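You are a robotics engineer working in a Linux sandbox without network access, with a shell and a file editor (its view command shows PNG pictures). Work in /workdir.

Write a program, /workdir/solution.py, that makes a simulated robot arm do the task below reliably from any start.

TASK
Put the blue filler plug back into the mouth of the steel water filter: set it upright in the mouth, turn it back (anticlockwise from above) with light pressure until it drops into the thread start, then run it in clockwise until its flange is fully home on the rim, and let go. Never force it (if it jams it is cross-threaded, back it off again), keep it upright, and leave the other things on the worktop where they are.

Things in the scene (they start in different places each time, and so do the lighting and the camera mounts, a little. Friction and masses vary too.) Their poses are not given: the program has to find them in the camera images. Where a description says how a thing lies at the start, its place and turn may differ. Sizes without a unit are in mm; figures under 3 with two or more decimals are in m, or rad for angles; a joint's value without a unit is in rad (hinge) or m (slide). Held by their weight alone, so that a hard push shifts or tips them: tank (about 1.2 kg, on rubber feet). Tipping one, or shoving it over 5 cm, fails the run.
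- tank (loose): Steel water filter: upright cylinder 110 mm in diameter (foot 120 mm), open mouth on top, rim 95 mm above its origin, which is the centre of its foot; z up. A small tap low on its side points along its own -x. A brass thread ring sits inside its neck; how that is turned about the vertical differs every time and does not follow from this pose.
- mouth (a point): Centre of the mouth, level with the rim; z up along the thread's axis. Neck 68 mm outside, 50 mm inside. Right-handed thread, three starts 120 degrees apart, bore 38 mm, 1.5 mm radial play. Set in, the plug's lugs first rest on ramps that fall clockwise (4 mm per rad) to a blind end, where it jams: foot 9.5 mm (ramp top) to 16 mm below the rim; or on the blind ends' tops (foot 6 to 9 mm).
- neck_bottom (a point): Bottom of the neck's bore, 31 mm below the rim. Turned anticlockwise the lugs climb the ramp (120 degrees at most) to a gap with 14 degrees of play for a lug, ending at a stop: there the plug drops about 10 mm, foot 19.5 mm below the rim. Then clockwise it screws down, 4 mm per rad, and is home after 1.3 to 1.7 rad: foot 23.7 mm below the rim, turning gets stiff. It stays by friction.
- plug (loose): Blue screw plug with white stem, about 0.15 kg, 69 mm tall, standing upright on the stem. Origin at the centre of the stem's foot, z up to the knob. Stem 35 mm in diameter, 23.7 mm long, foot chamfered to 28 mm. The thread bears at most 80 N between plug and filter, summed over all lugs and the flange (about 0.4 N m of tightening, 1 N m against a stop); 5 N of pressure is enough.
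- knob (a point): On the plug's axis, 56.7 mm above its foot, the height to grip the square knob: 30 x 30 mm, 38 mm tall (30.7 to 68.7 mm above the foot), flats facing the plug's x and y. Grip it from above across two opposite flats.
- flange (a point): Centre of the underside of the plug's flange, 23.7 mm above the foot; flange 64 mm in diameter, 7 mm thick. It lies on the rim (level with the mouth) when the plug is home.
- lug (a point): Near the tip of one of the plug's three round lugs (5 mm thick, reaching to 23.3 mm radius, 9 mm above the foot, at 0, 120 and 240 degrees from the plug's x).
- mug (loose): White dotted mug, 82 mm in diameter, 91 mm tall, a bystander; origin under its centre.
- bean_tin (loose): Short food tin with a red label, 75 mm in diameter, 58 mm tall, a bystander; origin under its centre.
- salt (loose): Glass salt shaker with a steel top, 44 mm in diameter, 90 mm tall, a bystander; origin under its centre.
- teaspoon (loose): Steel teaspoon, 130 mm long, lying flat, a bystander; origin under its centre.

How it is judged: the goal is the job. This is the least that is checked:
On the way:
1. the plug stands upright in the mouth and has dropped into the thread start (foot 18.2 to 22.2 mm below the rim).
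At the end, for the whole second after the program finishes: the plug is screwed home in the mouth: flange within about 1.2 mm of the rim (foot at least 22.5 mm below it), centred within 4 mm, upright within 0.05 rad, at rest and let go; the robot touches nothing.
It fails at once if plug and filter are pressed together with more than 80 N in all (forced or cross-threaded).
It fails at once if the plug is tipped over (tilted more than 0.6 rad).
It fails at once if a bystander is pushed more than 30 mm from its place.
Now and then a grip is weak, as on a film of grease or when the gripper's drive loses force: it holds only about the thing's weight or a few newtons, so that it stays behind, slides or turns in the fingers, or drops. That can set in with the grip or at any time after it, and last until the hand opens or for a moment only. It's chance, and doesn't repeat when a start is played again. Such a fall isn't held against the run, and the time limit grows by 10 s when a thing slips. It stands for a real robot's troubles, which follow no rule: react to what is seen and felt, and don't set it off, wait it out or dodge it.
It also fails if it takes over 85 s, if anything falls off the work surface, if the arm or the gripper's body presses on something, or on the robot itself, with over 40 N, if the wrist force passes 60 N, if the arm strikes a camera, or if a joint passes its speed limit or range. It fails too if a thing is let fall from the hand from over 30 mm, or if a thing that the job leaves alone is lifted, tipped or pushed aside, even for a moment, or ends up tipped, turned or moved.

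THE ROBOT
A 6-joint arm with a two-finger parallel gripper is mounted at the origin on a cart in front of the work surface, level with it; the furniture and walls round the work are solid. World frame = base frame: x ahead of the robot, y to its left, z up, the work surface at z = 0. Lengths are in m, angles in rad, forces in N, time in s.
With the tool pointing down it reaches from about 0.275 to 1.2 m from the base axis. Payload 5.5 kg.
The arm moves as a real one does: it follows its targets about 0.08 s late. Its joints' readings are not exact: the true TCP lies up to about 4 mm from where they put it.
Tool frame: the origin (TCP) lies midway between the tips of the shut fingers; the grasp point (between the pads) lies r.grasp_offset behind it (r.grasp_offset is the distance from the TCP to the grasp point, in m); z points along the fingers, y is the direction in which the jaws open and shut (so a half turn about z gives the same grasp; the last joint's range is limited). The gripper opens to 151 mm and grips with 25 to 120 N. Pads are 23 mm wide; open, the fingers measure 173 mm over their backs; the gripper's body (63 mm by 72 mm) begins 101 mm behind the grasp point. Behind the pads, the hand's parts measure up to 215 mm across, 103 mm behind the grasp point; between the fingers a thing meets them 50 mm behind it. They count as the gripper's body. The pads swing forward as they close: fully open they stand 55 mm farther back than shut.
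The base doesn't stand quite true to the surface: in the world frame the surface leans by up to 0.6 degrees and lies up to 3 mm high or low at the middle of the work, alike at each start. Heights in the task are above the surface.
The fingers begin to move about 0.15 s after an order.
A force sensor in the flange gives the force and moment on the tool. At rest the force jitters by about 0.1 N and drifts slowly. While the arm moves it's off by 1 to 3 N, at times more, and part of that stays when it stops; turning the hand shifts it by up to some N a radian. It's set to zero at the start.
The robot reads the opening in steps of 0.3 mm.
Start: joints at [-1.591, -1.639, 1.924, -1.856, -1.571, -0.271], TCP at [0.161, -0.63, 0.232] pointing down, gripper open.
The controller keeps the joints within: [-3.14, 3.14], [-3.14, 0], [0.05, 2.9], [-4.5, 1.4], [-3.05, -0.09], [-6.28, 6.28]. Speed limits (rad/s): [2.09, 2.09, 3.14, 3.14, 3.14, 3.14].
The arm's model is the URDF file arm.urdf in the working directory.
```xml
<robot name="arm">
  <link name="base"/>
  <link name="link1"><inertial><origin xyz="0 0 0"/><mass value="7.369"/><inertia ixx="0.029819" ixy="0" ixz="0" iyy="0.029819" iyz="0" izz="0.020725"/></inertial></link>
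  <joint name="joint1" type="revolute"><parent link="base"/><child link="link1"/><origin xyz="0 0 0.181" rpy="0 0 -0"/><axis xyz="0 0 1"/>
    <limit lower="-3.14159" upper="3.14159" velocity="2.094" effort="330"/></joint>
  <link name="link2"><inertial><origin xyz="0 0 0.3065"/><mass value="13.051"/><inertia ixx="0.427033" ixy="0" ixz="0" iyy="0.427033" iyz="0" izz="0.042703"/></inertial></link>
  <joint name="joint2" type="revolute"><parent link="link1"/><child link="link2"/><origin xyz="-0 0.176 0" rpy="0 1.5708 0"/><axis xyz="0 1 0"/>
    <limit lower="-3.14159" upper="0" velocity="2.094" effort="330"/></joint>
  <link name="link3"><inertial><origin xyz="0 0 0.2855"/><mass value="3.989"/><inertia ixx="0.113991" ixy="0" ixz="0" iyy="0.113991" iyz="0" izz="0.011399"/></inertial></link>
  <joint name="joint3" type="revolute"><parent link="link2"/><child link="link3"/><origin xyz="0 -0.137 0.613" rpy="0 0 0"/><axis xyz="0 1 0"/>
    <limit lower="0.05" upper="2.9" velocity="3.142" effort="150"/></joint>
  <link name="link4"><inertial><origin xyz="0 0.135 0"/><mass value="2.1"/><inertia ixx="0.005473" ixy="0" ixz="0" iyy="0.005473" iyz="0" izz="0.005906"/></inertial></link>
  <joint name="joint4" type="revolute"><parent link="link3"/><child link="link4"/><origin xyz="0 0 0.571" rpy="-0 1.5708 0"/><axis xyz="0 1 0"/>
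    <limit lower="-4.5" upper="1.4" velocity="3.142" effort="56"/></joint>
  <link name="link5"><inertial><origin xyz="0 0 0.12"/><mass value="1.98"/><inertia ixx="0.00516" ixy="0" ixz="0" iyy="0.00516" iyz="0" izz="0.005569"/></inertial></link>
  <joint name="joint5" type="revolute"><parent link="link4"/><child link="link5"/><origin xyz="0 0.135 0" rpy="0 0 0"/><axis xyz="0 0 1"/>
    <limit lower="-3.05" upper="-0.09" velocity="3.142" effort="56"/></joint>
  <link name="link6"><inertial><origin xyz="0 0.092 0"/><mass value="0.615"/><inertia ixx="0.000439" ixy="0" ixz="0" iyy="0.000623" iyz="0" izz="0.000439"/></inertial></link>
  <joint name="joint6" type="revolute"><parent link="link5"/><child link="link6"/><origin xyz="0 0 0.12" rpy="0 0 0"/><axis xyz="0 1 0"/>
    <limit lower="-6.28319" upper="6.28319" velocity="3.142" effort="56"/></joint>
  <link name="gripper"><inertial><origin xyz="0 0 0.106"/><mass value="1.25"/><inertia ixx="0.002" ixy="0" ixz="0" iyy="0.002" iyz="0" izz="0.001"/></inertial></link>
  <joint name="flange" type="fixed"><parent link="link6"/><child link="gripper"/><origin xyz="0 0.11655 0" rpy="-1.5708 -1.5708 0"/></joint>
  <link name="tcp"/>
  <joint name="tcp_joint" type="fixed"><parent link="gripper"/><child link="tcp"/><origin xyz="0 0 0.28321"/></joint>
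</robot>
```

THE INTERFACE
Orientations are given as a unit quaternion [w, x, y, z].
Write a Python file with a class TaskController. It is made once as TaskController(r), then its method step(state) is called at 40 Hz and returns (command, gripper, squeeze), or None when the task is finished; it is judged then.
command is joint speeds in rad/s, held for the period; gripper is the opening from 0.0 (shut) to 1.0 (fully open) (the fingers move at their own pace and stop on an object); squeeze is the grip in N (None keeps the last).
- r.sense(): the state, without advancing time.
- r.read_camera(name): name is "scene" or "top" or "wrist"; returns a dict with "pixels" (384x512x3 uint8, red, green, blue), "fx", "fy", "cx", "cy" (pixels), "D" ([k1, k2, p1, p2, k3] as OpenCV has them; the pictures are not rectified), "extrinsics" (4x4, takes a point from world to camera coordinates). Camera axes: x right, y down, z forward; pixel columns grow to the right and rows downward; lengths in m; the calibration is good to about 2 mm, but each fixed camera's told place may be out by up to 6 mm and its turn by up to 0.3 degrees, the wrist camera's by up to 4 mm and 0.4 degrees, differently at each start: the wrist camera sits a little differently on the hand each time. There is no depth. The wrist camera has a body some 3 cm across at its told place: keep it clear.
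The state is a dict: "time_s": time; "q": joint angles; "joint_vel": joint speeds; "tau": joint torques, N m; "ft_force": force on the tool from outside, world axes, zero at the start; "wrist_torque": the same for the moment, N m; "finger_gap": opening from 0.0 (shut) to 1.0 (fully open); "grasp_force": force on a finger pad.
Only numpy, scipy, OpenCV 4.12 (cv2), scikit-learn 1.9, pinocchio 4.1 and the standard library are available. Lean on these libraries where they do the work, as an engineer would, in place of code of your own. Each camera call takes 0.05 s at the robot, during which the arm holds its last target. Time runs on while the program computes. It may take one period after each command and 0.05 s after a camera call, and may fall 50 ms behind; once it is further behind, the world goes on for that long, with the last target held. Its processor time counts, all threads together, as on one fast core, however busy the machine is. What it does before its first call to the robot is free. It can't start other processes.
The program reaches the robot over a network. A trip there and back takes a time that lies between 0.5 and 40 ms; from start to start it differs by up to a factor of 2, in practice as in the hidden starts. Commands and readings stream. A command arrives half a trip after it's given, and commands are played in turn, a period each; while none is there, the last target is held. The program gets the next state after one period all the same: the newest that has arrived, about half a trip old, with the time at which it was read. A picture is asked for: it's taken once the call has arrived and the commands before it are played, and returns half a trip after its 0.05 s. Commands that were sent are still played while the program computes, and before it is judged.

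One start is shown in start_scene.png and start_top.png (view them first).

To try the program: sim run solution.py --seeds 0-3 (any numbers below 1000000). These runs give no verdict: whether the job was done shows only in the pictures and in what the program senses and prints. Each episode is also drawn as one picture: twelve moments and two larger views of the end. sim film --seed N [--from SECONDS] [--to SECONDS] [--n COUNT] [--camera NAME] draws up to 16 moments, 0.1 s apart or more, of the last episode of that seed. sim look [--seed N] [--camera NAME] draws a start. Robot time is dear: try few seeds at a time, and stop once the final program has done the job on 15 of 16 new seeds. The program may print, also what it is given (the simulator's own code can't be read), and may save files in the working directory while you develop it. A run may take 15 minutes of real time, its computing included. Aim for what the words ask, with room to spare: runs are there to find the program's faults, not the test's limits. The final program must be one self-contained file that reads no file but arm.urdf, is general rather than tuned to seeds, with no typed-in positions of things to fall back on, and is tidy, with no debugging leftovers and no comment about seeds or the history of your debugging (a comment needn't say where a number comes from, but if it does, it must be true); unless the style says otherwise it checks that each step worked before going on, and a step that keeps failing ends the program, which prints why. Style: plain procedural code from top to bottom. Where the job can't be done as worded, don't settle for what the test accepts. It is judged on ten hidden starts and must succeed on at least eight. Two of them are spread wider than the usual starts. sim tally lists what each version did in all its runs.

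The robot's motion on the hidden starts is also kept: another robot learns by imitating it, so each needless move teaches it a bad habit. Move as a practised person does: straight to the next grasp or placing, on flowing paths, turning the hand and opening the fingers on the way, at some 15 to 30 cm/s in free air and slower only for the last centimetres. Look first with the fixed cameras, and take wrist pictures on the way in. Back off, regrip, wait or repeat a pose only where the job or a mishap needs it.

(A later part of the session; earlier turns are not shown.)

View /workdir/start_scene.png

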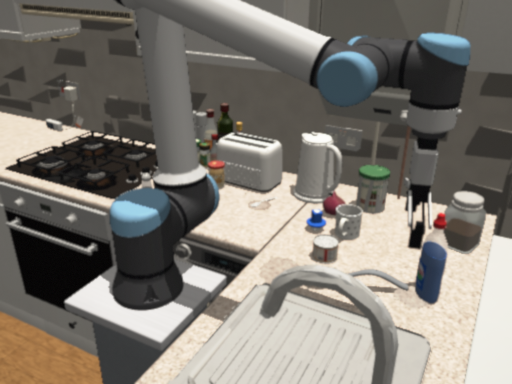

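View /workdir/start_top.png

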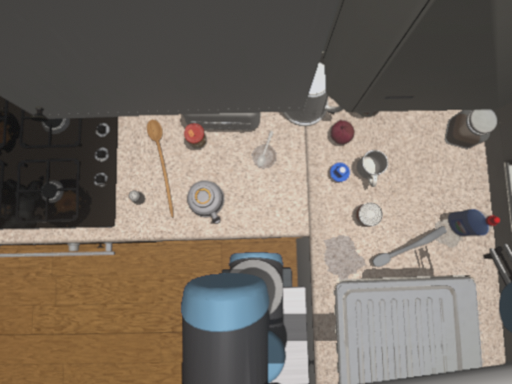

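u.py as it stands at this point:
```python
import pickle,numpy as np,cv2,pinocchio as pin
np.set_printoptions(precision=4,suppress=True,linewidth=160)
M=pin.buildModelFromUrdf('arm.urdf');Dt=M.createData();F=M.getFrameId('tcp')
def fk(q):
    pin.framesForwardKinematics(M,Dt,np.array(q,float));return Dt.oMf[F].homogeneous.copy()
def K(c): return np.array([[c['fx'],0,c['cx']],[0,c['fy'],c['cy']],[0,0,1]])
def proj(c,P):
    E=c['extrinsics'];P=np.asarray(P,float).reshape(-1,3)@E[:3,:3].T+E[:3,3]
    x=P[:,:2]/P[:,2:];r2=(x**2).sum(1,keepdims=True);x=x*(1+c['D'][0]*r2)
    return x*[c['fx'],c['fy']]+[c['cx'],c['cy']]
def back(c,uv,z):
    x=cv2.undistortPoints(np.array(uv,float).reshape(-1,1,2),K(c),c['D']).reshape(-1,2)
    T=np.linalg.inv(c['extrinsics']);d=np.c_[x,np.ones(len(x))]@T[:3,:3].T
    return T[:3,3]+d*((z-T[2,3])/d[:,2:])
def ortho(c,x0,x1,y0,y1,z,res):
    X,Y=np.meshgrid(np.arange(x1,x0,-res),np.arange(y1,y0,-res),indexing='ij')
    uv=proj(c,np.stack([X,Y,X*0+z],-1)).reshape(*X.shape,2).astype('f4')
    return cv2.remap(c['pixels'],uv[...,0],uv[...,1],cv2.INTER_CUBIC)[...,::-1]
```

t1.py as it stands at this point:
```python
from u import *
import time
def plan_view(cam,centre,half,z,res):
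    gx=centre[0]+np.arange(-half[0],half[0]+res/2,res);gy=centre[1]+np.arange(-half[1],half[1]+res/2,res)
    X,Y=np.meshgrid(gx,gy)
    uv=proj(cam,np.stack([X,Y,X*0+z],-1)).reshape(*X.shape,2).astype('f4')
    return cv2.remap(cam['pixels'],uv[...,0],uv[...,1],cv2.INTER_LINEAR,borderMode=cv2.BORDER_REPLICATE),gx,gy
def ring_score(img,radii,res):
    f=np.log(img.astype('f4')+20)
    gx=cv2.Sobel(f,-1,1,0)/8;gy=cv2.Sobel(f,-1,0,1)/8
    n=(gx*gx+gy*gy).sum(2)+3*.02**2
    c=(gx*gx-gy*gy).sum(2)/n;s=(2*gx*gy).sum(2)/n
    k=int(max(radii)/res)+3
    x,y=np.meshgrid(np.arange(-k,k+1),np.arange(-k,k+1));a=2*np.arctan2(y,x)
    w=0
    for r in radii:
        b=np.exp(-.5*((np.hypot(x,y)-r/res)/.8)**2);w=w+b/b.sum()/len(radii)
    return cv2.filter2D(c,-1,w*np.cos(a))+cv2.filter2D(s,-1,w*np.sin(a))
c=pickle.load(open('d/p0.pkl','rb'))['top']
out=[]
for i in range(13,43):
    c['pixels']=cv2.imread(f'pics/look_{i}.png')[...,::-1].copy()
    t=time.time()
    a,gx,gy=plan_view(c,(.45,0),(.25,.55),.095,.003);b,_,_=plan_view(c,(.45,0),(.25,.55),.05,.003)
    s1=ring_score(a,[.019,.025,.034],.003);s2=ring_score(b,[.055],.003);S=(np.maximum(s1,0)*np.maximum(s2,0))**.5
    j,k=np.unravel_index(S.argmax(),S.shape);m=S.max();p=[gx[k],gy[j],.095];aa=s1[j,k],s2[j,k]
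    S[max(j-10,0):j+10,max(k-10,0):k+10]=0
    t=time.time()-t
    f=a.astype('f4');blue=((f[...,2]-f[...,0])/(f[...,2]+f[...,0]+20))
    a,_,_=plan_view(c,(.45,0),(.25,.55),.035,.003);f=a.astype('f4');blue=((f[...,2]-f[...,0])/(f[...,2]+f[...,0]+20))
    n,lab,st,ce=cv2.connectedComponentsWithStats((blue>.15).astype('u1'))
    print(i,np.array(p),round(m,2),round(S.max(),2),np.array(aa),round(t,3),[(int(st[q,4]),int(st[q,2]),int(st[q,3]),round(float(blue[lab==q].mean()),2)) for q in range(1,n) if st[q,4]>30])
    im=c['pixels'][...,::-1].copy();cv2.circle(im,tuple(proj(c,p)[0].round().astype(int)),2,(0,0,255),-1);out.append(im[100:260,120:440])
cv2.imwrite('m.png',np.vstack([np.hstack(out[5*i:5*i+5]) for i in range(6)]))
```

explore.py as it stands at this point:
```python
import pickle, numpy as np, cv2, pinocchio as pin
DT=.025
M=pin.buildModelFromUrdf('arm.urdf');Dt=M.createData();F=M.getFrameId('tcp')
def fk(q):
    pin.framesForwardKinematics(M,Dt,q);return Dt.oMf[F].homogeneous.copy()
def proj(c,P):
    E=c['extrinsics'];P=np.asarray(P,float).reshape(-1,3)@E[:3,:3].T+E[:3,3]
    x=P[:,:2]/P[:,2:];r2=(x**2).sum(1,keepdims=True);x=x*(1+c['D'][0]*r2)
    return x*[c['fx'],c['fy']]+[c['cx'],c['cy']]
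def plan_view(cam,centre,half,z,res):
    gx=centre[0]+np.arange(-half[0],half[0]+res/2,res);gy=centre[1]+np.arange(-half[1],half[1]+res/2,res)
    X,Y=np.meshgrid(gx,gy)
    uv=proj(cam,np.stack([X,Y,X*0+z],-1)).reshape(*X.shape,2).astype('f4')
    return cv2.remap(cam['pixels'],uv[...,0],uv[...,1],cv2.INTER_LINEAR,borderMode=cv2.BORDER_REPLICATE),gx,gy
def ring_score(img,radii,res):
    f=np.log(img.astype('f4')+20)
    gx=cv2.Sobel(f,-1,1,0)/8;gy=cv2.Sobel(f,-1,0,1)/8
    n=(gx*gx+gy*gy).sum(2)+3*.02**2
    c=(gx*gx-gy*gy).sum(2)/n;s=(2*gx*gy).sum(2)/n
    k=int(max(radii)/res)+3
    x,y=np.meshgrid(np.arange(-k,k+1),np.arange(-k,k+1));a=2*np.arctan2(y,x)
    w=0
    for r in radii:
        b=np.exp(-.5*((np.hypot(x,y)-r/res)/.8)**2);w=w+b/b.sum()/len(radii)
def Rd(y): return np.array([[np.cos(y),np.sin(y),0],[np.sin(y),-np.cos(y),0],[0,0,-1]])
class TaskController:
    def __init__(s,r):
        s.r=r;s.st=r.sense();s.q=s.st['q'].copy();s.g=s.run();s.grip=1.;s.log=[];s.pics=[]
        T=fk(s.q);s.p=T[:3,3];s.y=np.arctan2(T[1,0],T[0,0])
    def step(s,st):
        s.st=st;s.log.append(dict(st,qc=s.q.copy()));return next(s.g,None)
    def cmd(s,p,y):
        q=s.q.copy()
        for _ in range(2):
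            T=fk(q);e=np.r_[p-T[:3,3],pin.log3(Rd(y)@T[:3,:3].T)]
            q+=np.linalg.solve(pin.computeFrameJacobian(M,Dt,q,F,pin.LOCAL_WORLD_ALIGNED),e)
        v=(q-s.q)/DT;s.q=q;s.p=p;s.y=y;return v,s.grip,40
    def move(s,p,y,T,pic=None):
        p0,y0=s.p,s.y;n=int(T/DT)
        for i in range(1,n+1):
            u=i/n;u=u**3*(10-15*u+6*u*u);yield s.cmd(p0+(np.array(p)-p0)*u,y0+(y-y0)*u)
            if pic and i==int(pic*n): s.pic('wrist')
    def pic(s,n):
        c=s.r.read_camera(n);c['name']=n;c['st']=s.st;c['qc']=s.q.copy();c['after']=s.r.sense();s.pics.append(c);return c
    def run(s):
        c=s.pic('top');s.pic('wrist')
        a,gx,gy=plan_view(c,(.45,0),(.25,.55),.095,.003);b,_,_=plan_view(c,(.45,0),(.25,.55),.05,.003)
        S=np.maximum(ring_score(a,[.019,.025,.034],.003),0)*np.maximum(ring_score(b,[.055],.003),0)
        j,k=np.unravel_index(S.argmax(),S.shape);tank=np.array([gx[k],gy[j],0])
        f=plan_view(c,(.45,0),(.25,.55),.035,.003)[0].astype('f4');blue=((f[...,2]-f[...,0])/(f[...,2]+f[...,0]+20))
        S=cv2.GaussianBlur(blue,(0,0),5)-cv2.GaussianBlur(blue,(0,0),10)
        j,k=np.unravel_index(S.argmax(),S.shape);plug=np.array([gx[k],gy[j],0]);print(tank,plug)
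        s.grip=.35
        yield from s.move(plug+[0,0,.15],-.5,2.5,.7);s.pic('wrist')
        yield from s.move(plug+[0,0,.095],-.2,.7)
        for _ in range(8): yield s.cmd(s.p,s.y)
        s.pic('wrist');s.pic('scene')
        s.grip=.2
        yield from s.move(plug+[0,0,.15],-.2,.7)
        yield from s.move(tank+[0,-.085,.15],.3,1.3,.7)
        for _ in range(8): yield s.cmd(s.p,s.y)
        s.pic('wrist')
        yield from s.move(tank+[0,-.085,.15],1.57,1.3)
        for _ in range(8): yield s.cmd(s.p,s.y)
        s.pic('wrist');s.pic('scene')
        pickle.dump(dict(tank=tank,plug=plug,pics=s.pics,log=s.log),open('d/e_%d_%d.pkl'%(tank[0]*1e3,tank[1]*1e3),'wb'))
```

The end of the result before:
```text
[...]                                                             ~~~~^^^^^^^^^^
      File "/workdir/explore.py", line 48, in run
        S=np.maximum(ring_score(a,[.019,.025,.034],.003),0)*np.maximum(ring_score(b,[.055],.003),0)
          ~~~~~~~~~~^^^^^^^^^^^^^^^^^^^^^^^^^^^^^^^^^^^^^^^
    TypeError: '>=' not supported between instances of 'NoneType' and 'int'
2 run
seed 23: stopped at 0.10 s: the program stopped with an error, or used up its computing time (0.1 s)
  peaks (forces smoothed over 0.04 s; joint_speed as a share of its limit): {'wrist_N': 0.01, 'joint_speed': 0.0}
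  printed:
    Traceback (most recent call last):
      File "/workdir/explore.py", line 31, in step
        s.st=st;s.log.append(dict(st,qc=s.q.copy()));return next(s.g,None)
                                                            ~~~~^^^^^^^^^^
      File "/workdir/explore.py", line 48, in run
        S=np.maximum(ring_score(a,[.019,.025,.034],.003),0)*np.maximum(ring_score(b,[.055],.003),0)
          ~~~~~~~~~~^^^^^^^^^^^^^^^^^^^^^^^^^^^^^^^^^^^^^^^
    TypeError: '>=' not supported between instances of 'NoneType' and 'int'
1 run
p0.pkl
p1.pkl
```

```bash
cd /workdir; sed -i 's/^def Rd(y)/    return cv2.filter2D(c,-1,w*np.cos(a))+cv2.filter2D(s,-1,w*np.sin(a))\ndef Rd(y)/' explore.py; sim run explore.py --seeds 20-20; ls d
```

```text
seed 20: ran (8.86 s)
  peaks (forces smoothed over 0.04 s; joint_speed as a share of its limit): {'wrist_N': 5.14, 'joint_speed': 0.58}
  printed:
    [0.467 0.131 0.   ] [ 0.239 -0.067  0.   ]
seed 20 drawn, picture: /workdir/pics/film_7_20.png
1 run
e_467_131.pkl
p0.pkl
p1.pkl
```

View /workdir/pics/film_7_20.png

```bash
cd /workdir; cat > t2.py <<'E'
from u import *
exec(open('t1.py').read().split("c=pickle")[0])
c=pickle.load(open('d/p0.pkl','rb'))['top']
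for i in range(13,43):
    c['pixels']=cv2.imread(f'pics/look_{i}.png')[...,::-1].copy()
    a,gx,gy=plan_view(c,(.45,0),(.25,.55),.035,.003);f=a.astype('f4');blue=np.clip((f[...,2]-f[...,1])/(f[...,2]+f[...,1]+20),-1,.25)
    x,y=np.meshgrid(np.arange(-16,17),np.arange(-16,17));r=np.hypot(x,y)*.003
    i_=(r<.03)*1.;o=(r>.036)*(r<.048)*1.
    S=cv2.filter2D(blue,-1,i_/i_.sum()-o/o.sum())
    j,k=np.unravel_index(S.argmax(),S.shape);m=S.max();S[max(j-10,0):j+10,max(k-10,0):k+10]=0
    print(i,round(gx[k],3),round(gy[j],3),round(m,2),round(S.max(),2),a[j,k+8])
E
python3 t2.py; python3 -c "
from u import *
d=pickle.load(open('d/e_467_131.pkl','rb'))
im=[p['pixels'][...,::-1] for p in d['pics']];im.append(im[0])
cv2.imwrite('m.png',np.vstack([np.hstack(im[3*i:3*i+3]) for i in range(3)]))
"
```

View /workdir/m.png

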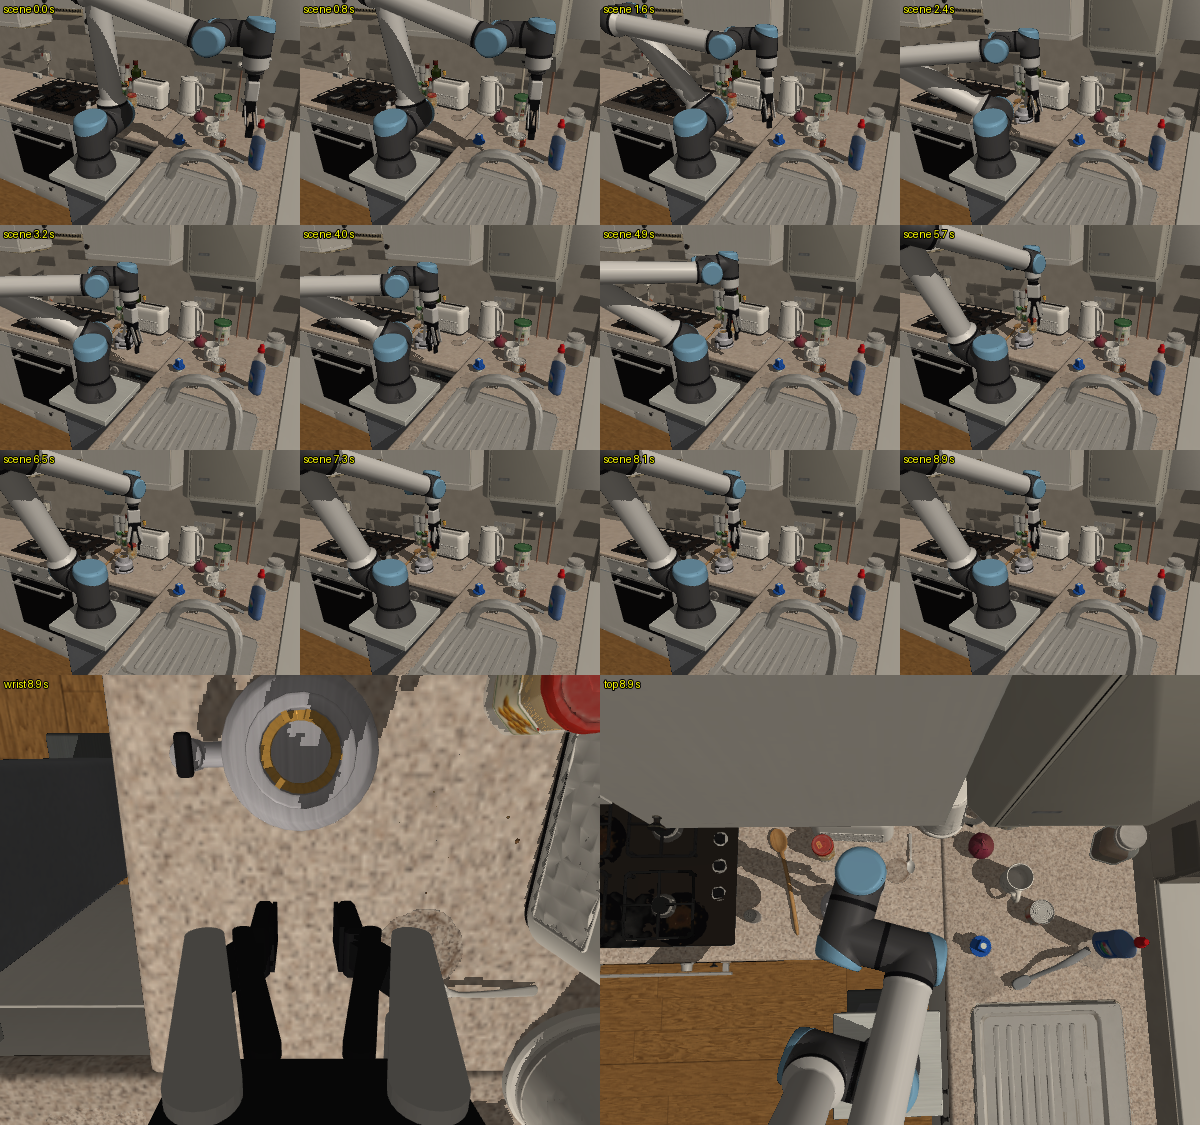

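```text
13 0.356 -0.232 0.22 0.11 [ 87 127 202]
14 0.416 -0.319 0.26 0.21 [ 53 110 213]
15 0.446 -0.1 0.22 0.12 [ 79 132 219]
16 0.482 -0.139 0.22 0.1 [ 82 118 192]
17 0.476 -0.064 0.26 0.2 [ 39  78 145]
18 0.347 -0.247 0.16 0.08 [107 157 220]
19 0.458 -0.112 0.25 0.12 [ 59 118 218]
20 0.38 -0.34 0.22 0.09 [ 79 106 164]
21 0.431 -0.19 0.26 0.12 [ 61 110 192]
22 0.347 -0.232 0.26 0.11 [ 60 100 178]
23 0.323 -0.268 0.15 0.11 [76 79 99]
24 0.482 -0.196 0.23 0.17 [ 74 114 195]
25 0.452 -0.136 0.23 0.18 [ 73 136 229]
26 0.368 -0.214 0.27 0.12 [ 41  81 148]
27 0.401 -0.106 0.17 0.12 [ 97 141 212]
28 0.467 -0.079 0.22 0.1 [ 76 110 189]
29 0.413 -0.199 0.23 0.11 [ 74 102 170]
30 0.437 -0.292 0.27 0.12 [ 55 105 200]
31 0.452 -0.115 0.24 0.13 [ 64 114 206]
32 0.311 -0.232 0.27 0.2 [ 59 106 191]
33 0.377 -0.25 0.25 0.14 [ 56 105 196]
34 0.482 -0.208 0.25 0.12 [ 90 146 230]
35 0.419 -0.103 0.22 0.13 [ 58 109 195]
36 0.473 -0.103 0.24 0.2 [ 60 115 222]
37 0.422 -0.112 0.22 0.08 [106 144 219]
38 0.437 -0.286 0.24 0.1 [ 87 117 195]
39 0.362 -0.181 0.25 0.13 [ 83 123 208]
40 0.428 -0.076 0.26 0.18 [ 59 114 211]
41 0.482 -0.088 0.24 0.15 [ 74 112 190]
42 0.482 -0.292 0.26 0.11 [ 46  91 171]
```

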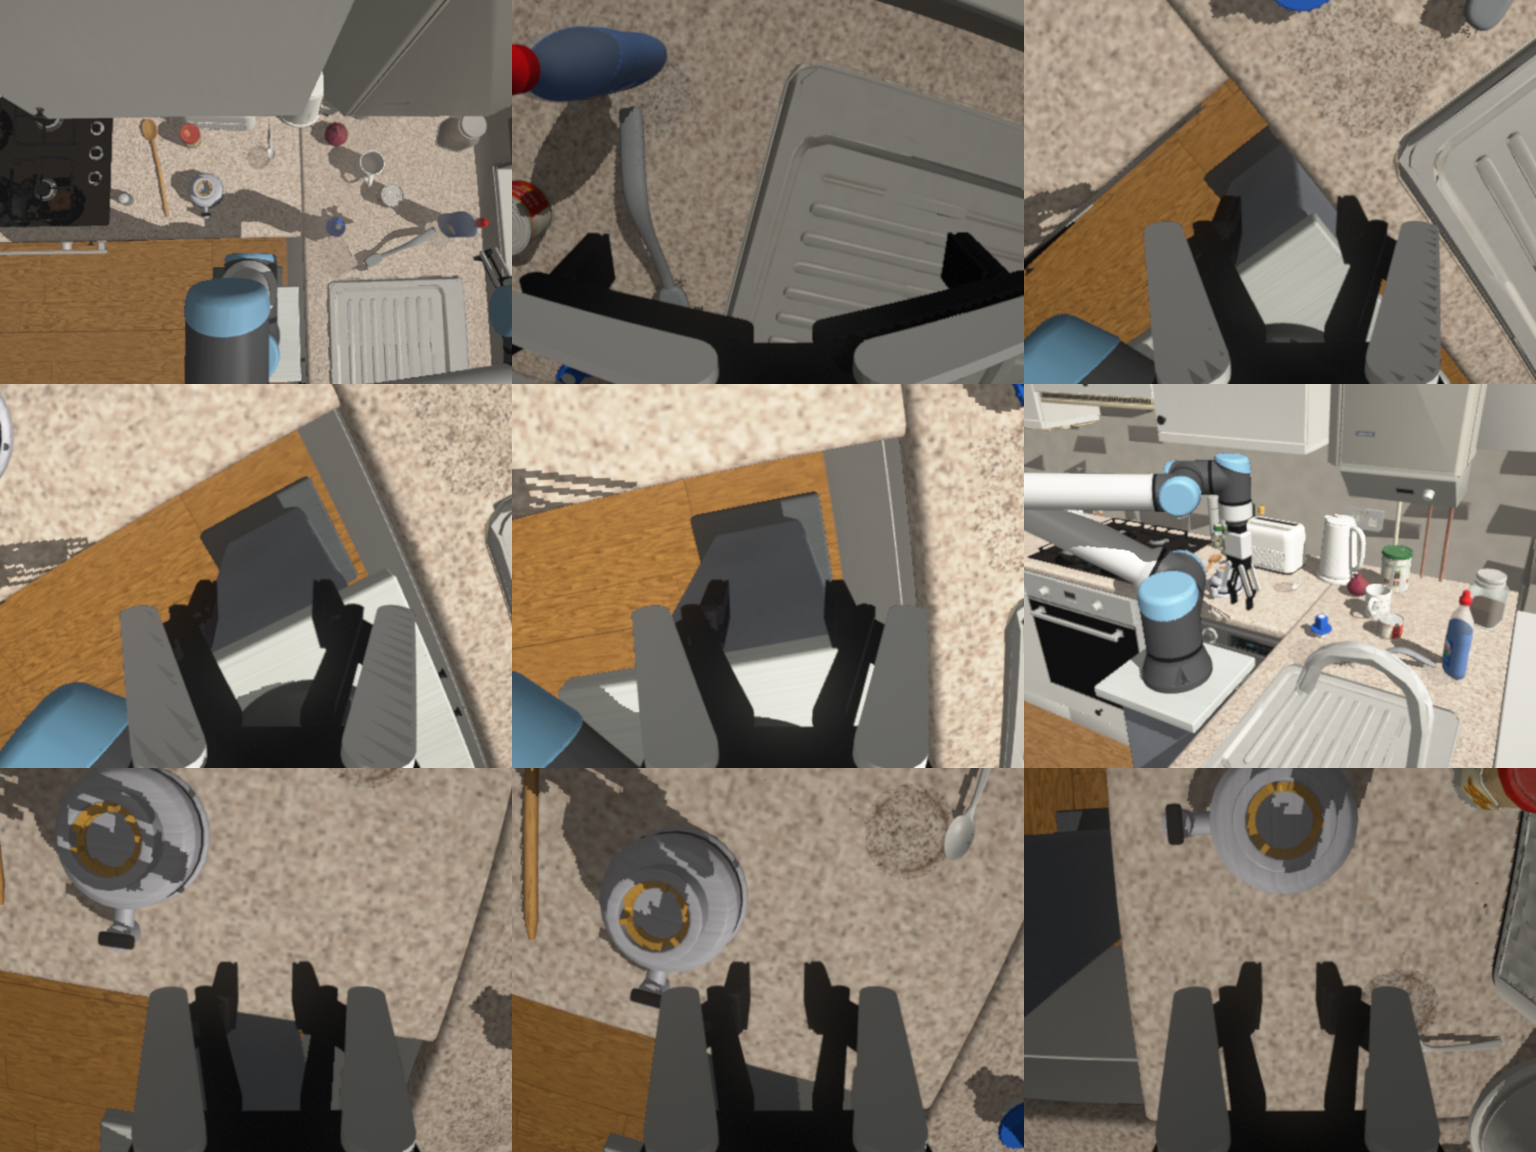

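```bash
cd /workdir; cat > t2.py <<'E'
from u import *
exec(open('t1.py').read().split("c=pickle")[0])
c=pickle.load(open('d/p0.pkl','rb'))['top']
for i in range(13,43):
    c['pixels']=cv2.imread(f'pics/look_{i}.png')[...,::-1].copy()
    a,gx,gy=plan_view(c,(.45,0),(.25,.55),.031,.003);f=a.astype('f4');blue=np.clip((f[...,2]-f[...,1])/(f[...,2]+f[...,1]+20),0,.2)
    x,y=np.meshgrid(np.arange(-16,17),np.arange(-16,17));r=np.hypot(x,y)*.003
    i_=(r<.03)*1.;o=(r>.036)*(r<.048)*1.
    S=np.maximum(cv2.filter2D(blue,-1,i_/i_.sum()-o/o.sum()),0)*5*ring_score(a,[.032],.003)
    j,k=np.unravel_index(S.argmax(),S.shape);m=S.max();S[max(j-10,0):j+10,max(k-10,0):k+10]=0
    print(i,round(gx[k],3),round(gy[j],3),round(m,2),round(S.max(),2),a[j,k+8])
E
python3 t2.py; python3 - <<'E'
s=open('/workdir/explore.py').read()
a=s.index("        f=plan_view(c,(.45,0),(.25,.55),.035");b=s.index("        j,k=np.unravel_index(S.argmax(),S.shape);plug")
s=s[:a]+'''        a=plan_view(c,(.45,0),(.25,.55),.031,.003)[0];f=a.astype('f4');blue=np.clip((f[...,2]-f[...,1])/(f[...,2]+f[...,1]+20),0,.2)
        x,y=np.meshgrid(np.arange(-16,17),np.arange(-16,17));r=np.hypot(x,y)*.003
        i_=(r<.03)*1.;o=(r>.036)*(r<.048)*1.
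        S=np.maximum(cv2.filter2D(blue,-1,i_/i_.sum()-o/o.sum()),0)*5*ring_score(a,[.032],.003)
'''+s[b:]
open('/workdir/explore.py','w').write(s)
E
sim run explore.py --seeds 14-16; ls d
```

```text
13 0.359 -0.232 0.76 0.19 [ 93 133 209]
14 0.416 -0.319 0.81 0.19 [ 52 110 214]
15 0.446 -0.1 0.81 0.25 [ 78 132 219]
16 0.482 -0.139 0.79 0.07 [ 82 118 193]
17 0.476 -0.064 0.8 0.2 [ 42  82 150]
18 0.347 -0.247 0.64 0.08 [106 157 220]
19 0.458 -0.112 0.85 0.21 [ 58 117 217]
20 0.38 -0.343 0.69 0.02 [ 79 106 163]
21 0.431 -0.19 0.77 0.19 [ 60 108 190]
22 0.347 -0.232 0.84 0.23 [ 59  99 176]
23 0.323 -0.268 0.4 0.07 [77 79 99]
24 0.482 -0.196 0.75 0.18 [ 73 113 193]
25 0.452 -0.136 0.82 0.23 [ 72 135 228]
26 0.368 -0.217 0.74 0.19 [ 40  81 149]
27 0.401 -0.106 0.71 0.23 [ 97 140 211]
28 0.467 -0.079 0.72 0.05 [ 75 110 189]
29 0.416 -0.199 0.78 0.14 [ 82 117 196]
30 0.437 -0.292 0.81 0.22 [ 54 105 198]
31 0.452 -0.115 0.83 0.24 [ 67 115 207]
32 0.311 -0.232 0.82 0.19 [ 59 107 192]
33 0.38 -0.25 0.77 0.2 [ 61 109 201]
34 0.482 -0.208 0.77 0.19 [ 88 145 229]
35 0.419 -0.103 0.85 0.29 [ 55 107 193]
36 0.473 -0.106 0.81 0.27 [ 55 112 220]
37 0.422 -0.112 0.76 0.02 [105 142 219]
38 0.437 -0.286 0.79 0.04 [ 87 116 195]
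39 0.362 -0.181 0.8 0.05 [ 83 123 209]
40 0.428 -0.076 0.86 0.23 [ 57 113 209]
41 0.482 -0.091 0.82 0.1 [ 78 114 191]
42 0.482 -0.292 0.87 0.24 [ 44  87 165]
seed 14: ran (8.91 s, 0.05 s of it while the program computed)
  peaks (forces smoothed over 0.04 s; joint_speed as a share of its limit): {'wrist_N': 6.04, 'joint_speed': 0.57}
  printed:
    [0.41  0.113 0.   ] [ 0.512 -0.055  0.   ]
seed 15: ran (8.91 s, 0.05 s of it while the program computed)
  peaks (forces smoothed over 0.04 s; joint_speed as a share of its limit): {'wrist_N': 5.38, 'joint_speed': 0.57}
  printed:
    [0.416 0.131 0.   ] [ 0.371 -0.235  0.   ]
seed 16: ran (8.86 s)
  peaks (forces smoothed over 0.04 s; joint_speed as a share of its limit): {'wrist_N': 5.48, 'joint_speed': 0.57}
  printed:
    [0.476 0.11  0.   ] [ 0.473 -0.109  0.   ]
seed 14 drawn, picture: /workdir/pics/film_10_14.png
seed 15 drawn, picture: /workdir/pics/film_10_15.png
seed 16 drawn, picture: /workdir/pics/film_10_16.png
3 run
e_410_113.pkl
e_416_131.pkl
e_467_131.pkl
e_476_110.pkl
p0.pkl
p1.pkl
```

```bash
cd /workdir; python3 -c "
from u import *
rows=[]
for n in ['410_113','416_131','476_110']:
  d=pickle.load(open(f'd/e_{n}.pkl','rb'))
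  im=[p['pixels'][...,::-1] for p in d['pics']]
  rows.append(np.vstack([im[2],im[3],im[4],im[7]]))
cv2.imwrite('m.png',np.hstack(rows))
rows=[]
for n in ['410_113','416_131','476_110','467_131']:
  d=pickle.load(open(f'd/e_{n}.pkl','rb'));P=d['pics'];t=d['tank'];p=d['plug']
  rows.append(np.hstack([ortho(P[4],p[0]-.05,p[0]+.0499,p[1]-.05,p[1]+.0499,.0687,.00025),*[ortho(P[i],t[0]-.07,t[0]+.0699,t[1]-.07,t[1]+.0699,.095,.00035) for i in (6,7,8)]]))
cv2.imwrite('m2.png',np.vstack(rows))
d=pickle.load(open(f'd/e_410_113.pkl','rb'))
X=np.linalg.inv(fk(d['pics'][1]['st']['q']))@np.linalg.inv(d['pics'][1]['extrinsics']);print(X)
for p in d['pics']:
  if p['name']=='wrist':
    T=np.linalg.inv(p['extrinsics'])@np.linalg.inv(X);print(p.keys(),p['st']['time_s'],p['after']['time_s'],T[:3,3],fk(p['st']['q'])[:3,3],fk(p['qc'])[:3,3],fk(p['after']['q'])[:3,3])
for l in d['log'][::6]: print(round(l['time_s'],3),(fk(l['qc'])-fk(l['q']))[:3,3]*1e3,l['ft_force'],l['wrist_torque'],round(l['finger_gap'],3))
"
```

View /workdir/m.png

View /workdir/m2.png

```text
[[ 0.0004 -0.9453 -0.3262  0.0883]
 [ 1.      0.001  -0.0015 -0.0042]
 [ 0.0017 -0.3262  0.9453 -0.2238]
 [ 0.      0.      0.      1.    ]]
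dict_keys(['pixels', 'fx', 'fy', 'cx', 'cy', 'D', 'extrinsics', 'name', 'st', 'qc', 'after']) 0.0 0.1 [ 0.1613 -0.6297  0.232 ] [ 0.1613 -0.6297  0.232 ] [ 0.1613 -0.6297  0.232 ] [ 0.1613 -0.6297  0.232 ]
dict_keys(['pixels', 'fx', 'fy', 'cx', 'cy', 'D', 'extrinsics', 'name', 'st', 'qc', 'after']) 1.9 1.95 [ 0.4405 -0.1728  0.1669] [ 0.4405 -0.1728  0.1669] [ 0.4548 -0.1487  0.1634] [ 0.4493 -0.1579  0.1647]
dict_keys(['pixels', 'fx', 'fy', 'cx', 'cy', 'D', 'extrinsics', 'name', 'st', 'qc', 'after']) 2.7 2.75 [ 0.5118 -0.0552  0.15  ] [ 0.5118 -0.0552  0.15  ] [ 0.512 -0.055  0.15 ] [ 0.5119 -0.055   0.15  ]
dict_keys(['pixels', 'fx', 'fy', 'cx', 'cy', 'D', 'extrinsics', 'name', 'st', 'qc', 'after']) 3.625 3.675 [ 0.512 -0.055  0.095] [ 0.512 -0.055  0.095] [ 0.512 -0.055  0.095] [ 0.512 -0.055  0.095]
dict_keys(['pixels', 'fx', 'fy', 'cx', 'cy', 'D', 'extrinsics', 'name', 'st', 'qc', 'after']) 5.3083 5.3583 [0.4365 0.0065 0.15  ] [0.4365 0.0065 0.15  ] [0.4277 0.0136 0.15  ] [0.431  0.011  0.1501]
dict_keys(['pixels', 'fx', 'fy', 'cx', 'cy', 'D', 'extrinsics', 'name', 'st', 'qc', 'after']) 5.9583 6.0083 [0.41  0.028 0.15 ] [0.41  0.028 0.15 ] [0.41  0.028 0.15 ] [0.41  0.028 0.15 ]
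dict_keys(['pixels', 'fx', 'fy', 'cx', 'cy', 'D', 'extrinsics', 'name', 'st', 'qc', 'after']) 7.5083 7.5583 [0.41  0.028 0.15 ] [0.41  0.028 0.15 ] [0.41  0.028 0.15 ] [0.41  0.028 0.15 ]
0.0 [0. 0. 0.] [0. 0. 0.] [0.0055 0.0017 0.0042] 1.0
0.3 [ 0.5187  0.875  -0.125 ] [ 0.0176 -0.1734  0.1402] [-0.0446  0.0235 -0.0191] 1.0
0.45 [ 2.6216  4.282  -0.5929] [-0.469  -0.431   0.5516] [-0.1263  0.0868 -0.007 ] 0.891
0.6 [ 5.7123  9.2915 -1.2197] [-1.5645 -1.4586 -0.5585] [-0.163   0.0804 -0.0032] 0.728
0.75 [ 9.1973 15.145  -2.1367] [-1.4422 -0.5307 -0.3029] [-0.1882  0.0966  0.0003] 0.534
0.9 [12.5717 20.82   -2.9865] [-0.5428 -0.4436 -1.6265] [-0.174   0.1211  0.0077] 0.375
1.05 [15.4447 25.7266 -3.7267] [-0.2893 -1.6205 -0.134 ] [-0.1384  0.089  -0.0024] 0.349
1.2 [17.543  29.3462 -4.2646] [-2.536  -1.4458 -0.1179] [-0.101   0.0617  0.0246] 0.349
1.35 [18.6701 31.4637 -4.5776] [-1.7242 -0.2029 -0.5588] [-0.0626  0.0282  0.0043] 0.349
1.5 [18.8    31.7322 -4.5907] [ 1.0287 -1.6081 -0.1857] [-0.0065 -0.0165  0.0042] 0.349
1.65 [17.8571 30.2877 -4.4591] [ 2.4786  0.4502 -1.8657] [ 0.0231 -0.0413  0.0108] 0.349
1.8 [16.0525 27.015  -3.8909] [ 1.7631 -0.2373  0.185 ] [ 0.1059 -0.0623 -0.0175] 0.349
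2.0 [ 9.5252 15.2994 -2.1286] [-1.6011 -3.0997 -1.2209] [-0.5025  0.361   0.0085] 0.349
2.15 [10.0818 16.857  -2.4592] [ 0.2427  1.1426 -0.467 ] [ 0.1081 -0.1022  0.0088] 0.349
2.3 [ 6.693  10.9939 -1.5715] [0.4484 1.3574 0.5201] [ 0.1585 -0.1049 -0.0019] 0.349
2.45 [ 3.4608  5.5674 -0.7706] [-0.3321  1.0302 -1.2861] [ 0.1314 -0.1004  0.0093] 0.349
2.6 [ 1.0272  1.5776 -0.2415] [0.4831 0.5206 0.3759] [ 0.0921 -0.0698  0.0013] 0.349
2.8 [ 0.0114 -0.0254 -0.1781] [-0.2233 -0.4304 -0.182 ] [-0.0082  0.0069 -0.0086] 0.349
2.95 [-0.2442  0.1016 -5.7082] [-1.0287  0.3522  1.3098] [-0.0141 -0.0044  0.0082] 0.349
3.1 [ -0.292    0.1298 -10.9626] [ 0.4318 -1.1004  0.0005] [-0.0258 -0.007  -0.0132] 0.349
3.25 [ 0.0264 -0.0105 -8.5623] [ 0.4311  0.8045 -1.5728] [-0.0273 -0.0033 -0.0048] 0.349
3.4 [ 0.3205 -0.139  -1.6359] [ 0.7397  1.2884 -1.0542] [-0.0115  0.0043 -0.0185] 0.349
3.55 [ 0.1266 -0.053   0.1154] [0.3288 0.0772 0.136 ] [-0.0393 -0.0124 -0.0019] 0.349
3.808 [ 0.0161 -0.0045  0.5974] [ 0.1617  0.2069 -0.1865] [-0.0136 -0.002  -0.0101] 0.349
3.958 [ 0.2948 -0.128   6.9356] [ 0.8943  0.0863 -1.4522] [-0.024  -0.0072 -0.0083] 0.282
4.108 [ 0.2143 -0.0906 11.2091] [-0.433   0.793  -0.9712] [-0.0111  0.0074 -0.0116] 0.201
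4.258 [-0.1606  0.0745  7.4769] [-1.4931  1.4143  0.0493] [-0.0469 -0.0096  0.0083] 0.201
4.408 [-0.3305  0.1487  0.7443] [ 0.1948  0.4497 -0.4458] [-0.0274 -0.0019 -0.0102] 0.201
4.558 [-1.0954  0.8662 -0.1077] [ 0.6384  0.2755 -0.1465] [-0.076  -0.0696 -0.0168] 0.201
4.708 [-4.2718  3.5028 -0.0117] [ 1.2704 -0.5272 -0.7728] [-0.1228 -0.11   -0.0076] 0.201
4.858 [-7.8719  6.4382  0.0225] [ 0.4383  0.5151 -0.1567] [-0.1015 -0.0815 -0.0188] 0.201
5.008 [-10.2929   8.377   -0.0228] [-0.0097 -0.9004 -0.1965] [-0.0567 -0.0404  0.0039] 0.201
5.158 [-10.6165   8.6145  -0.0361] [ 1.2852 -0.3978 -0.2108] [-0.0143  0.0056 -0.0048] 0.201
5.308 [-8.7654  7.0963 -0.031 ] [-0.3056  0.013  -0.9122] [ 0.0037  0.0674 -0.0065] 0.201
5.508 [-5.2554  4.2535 -0.0485] [-0.1056  1.1098 -0.6346] [-0.      0.0461  0.001 ] 0.201
5.658 [-1.789   1.437   0.0038] [-0.0832  0.8139 -1.0696] [ 0.0497  0.1053 -0.0278] 0.201
5.808 [-0.0908  0.0454 -0.0251] [ 0.7267  0.2075 -0.1039] [ 0.0058  0.026  -0.017 ] 0.201
5.958 [ 0.0062 -0.0087 -0.0063] [ 1.1004  0.1039 -0.162 ] [-0.0201  0.0159 -0.0446] 0.201
6.158 [ 0.0059 -0.0007  0.0186] [ 1.0204 -0.2448 -0.055 ] [-0.0043  0.0031 -0.0408] 0.201
6.308 [0.0022 0.0028 0.0045] [-0.2576  0.4455 -0.2783] [-0.0314 -0.0038 -0.0245] 0.201
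6.458 [0.0034 0.0018 0.0026] [0.7329 1.351  0.1525] [-0.0398 -0.0009 -0.0241] 0.201
6.608 [0.0037 0.0009 0.0031] [1.2087 0.2731 0.7272] [-0.0318  0.0054 -0.0278] 0.201
6.758 [0.0033 0.0021 0.002 ] [ 1.1795  1.0642 -0.4618] [-0.0168 -0.0183 -0.0024] 0.201
6.908 [0.0024 0.0011 0.001 ] [ 0.5353  0.0231 -1.1751] [-0.0394  0.0053  0.0005] 0.201
7.058 [0.004  0.0022 0.0025] [ 0.0216  0.1717 -0.569 ] [-0.0211 -0.0256  0.0013] 0.201
7.208 [0.0023 0.0012 0.0019] [ 1.0166  0.1232 -0.0773] [-0.0246 -0.0012  0.0242] 0.201
7.358 [ 0.0012  0.0019 -0.0009] [ 1.0783  0.3743 -0.2444] [-0.0185 -0.0014 -0.0101] 0.201
7.508 [0.0028 0.001  0.0016] [ 0.6764  0.6209 -0.1773] [-0.0197  0.0046 -0.0037] 0.201
```

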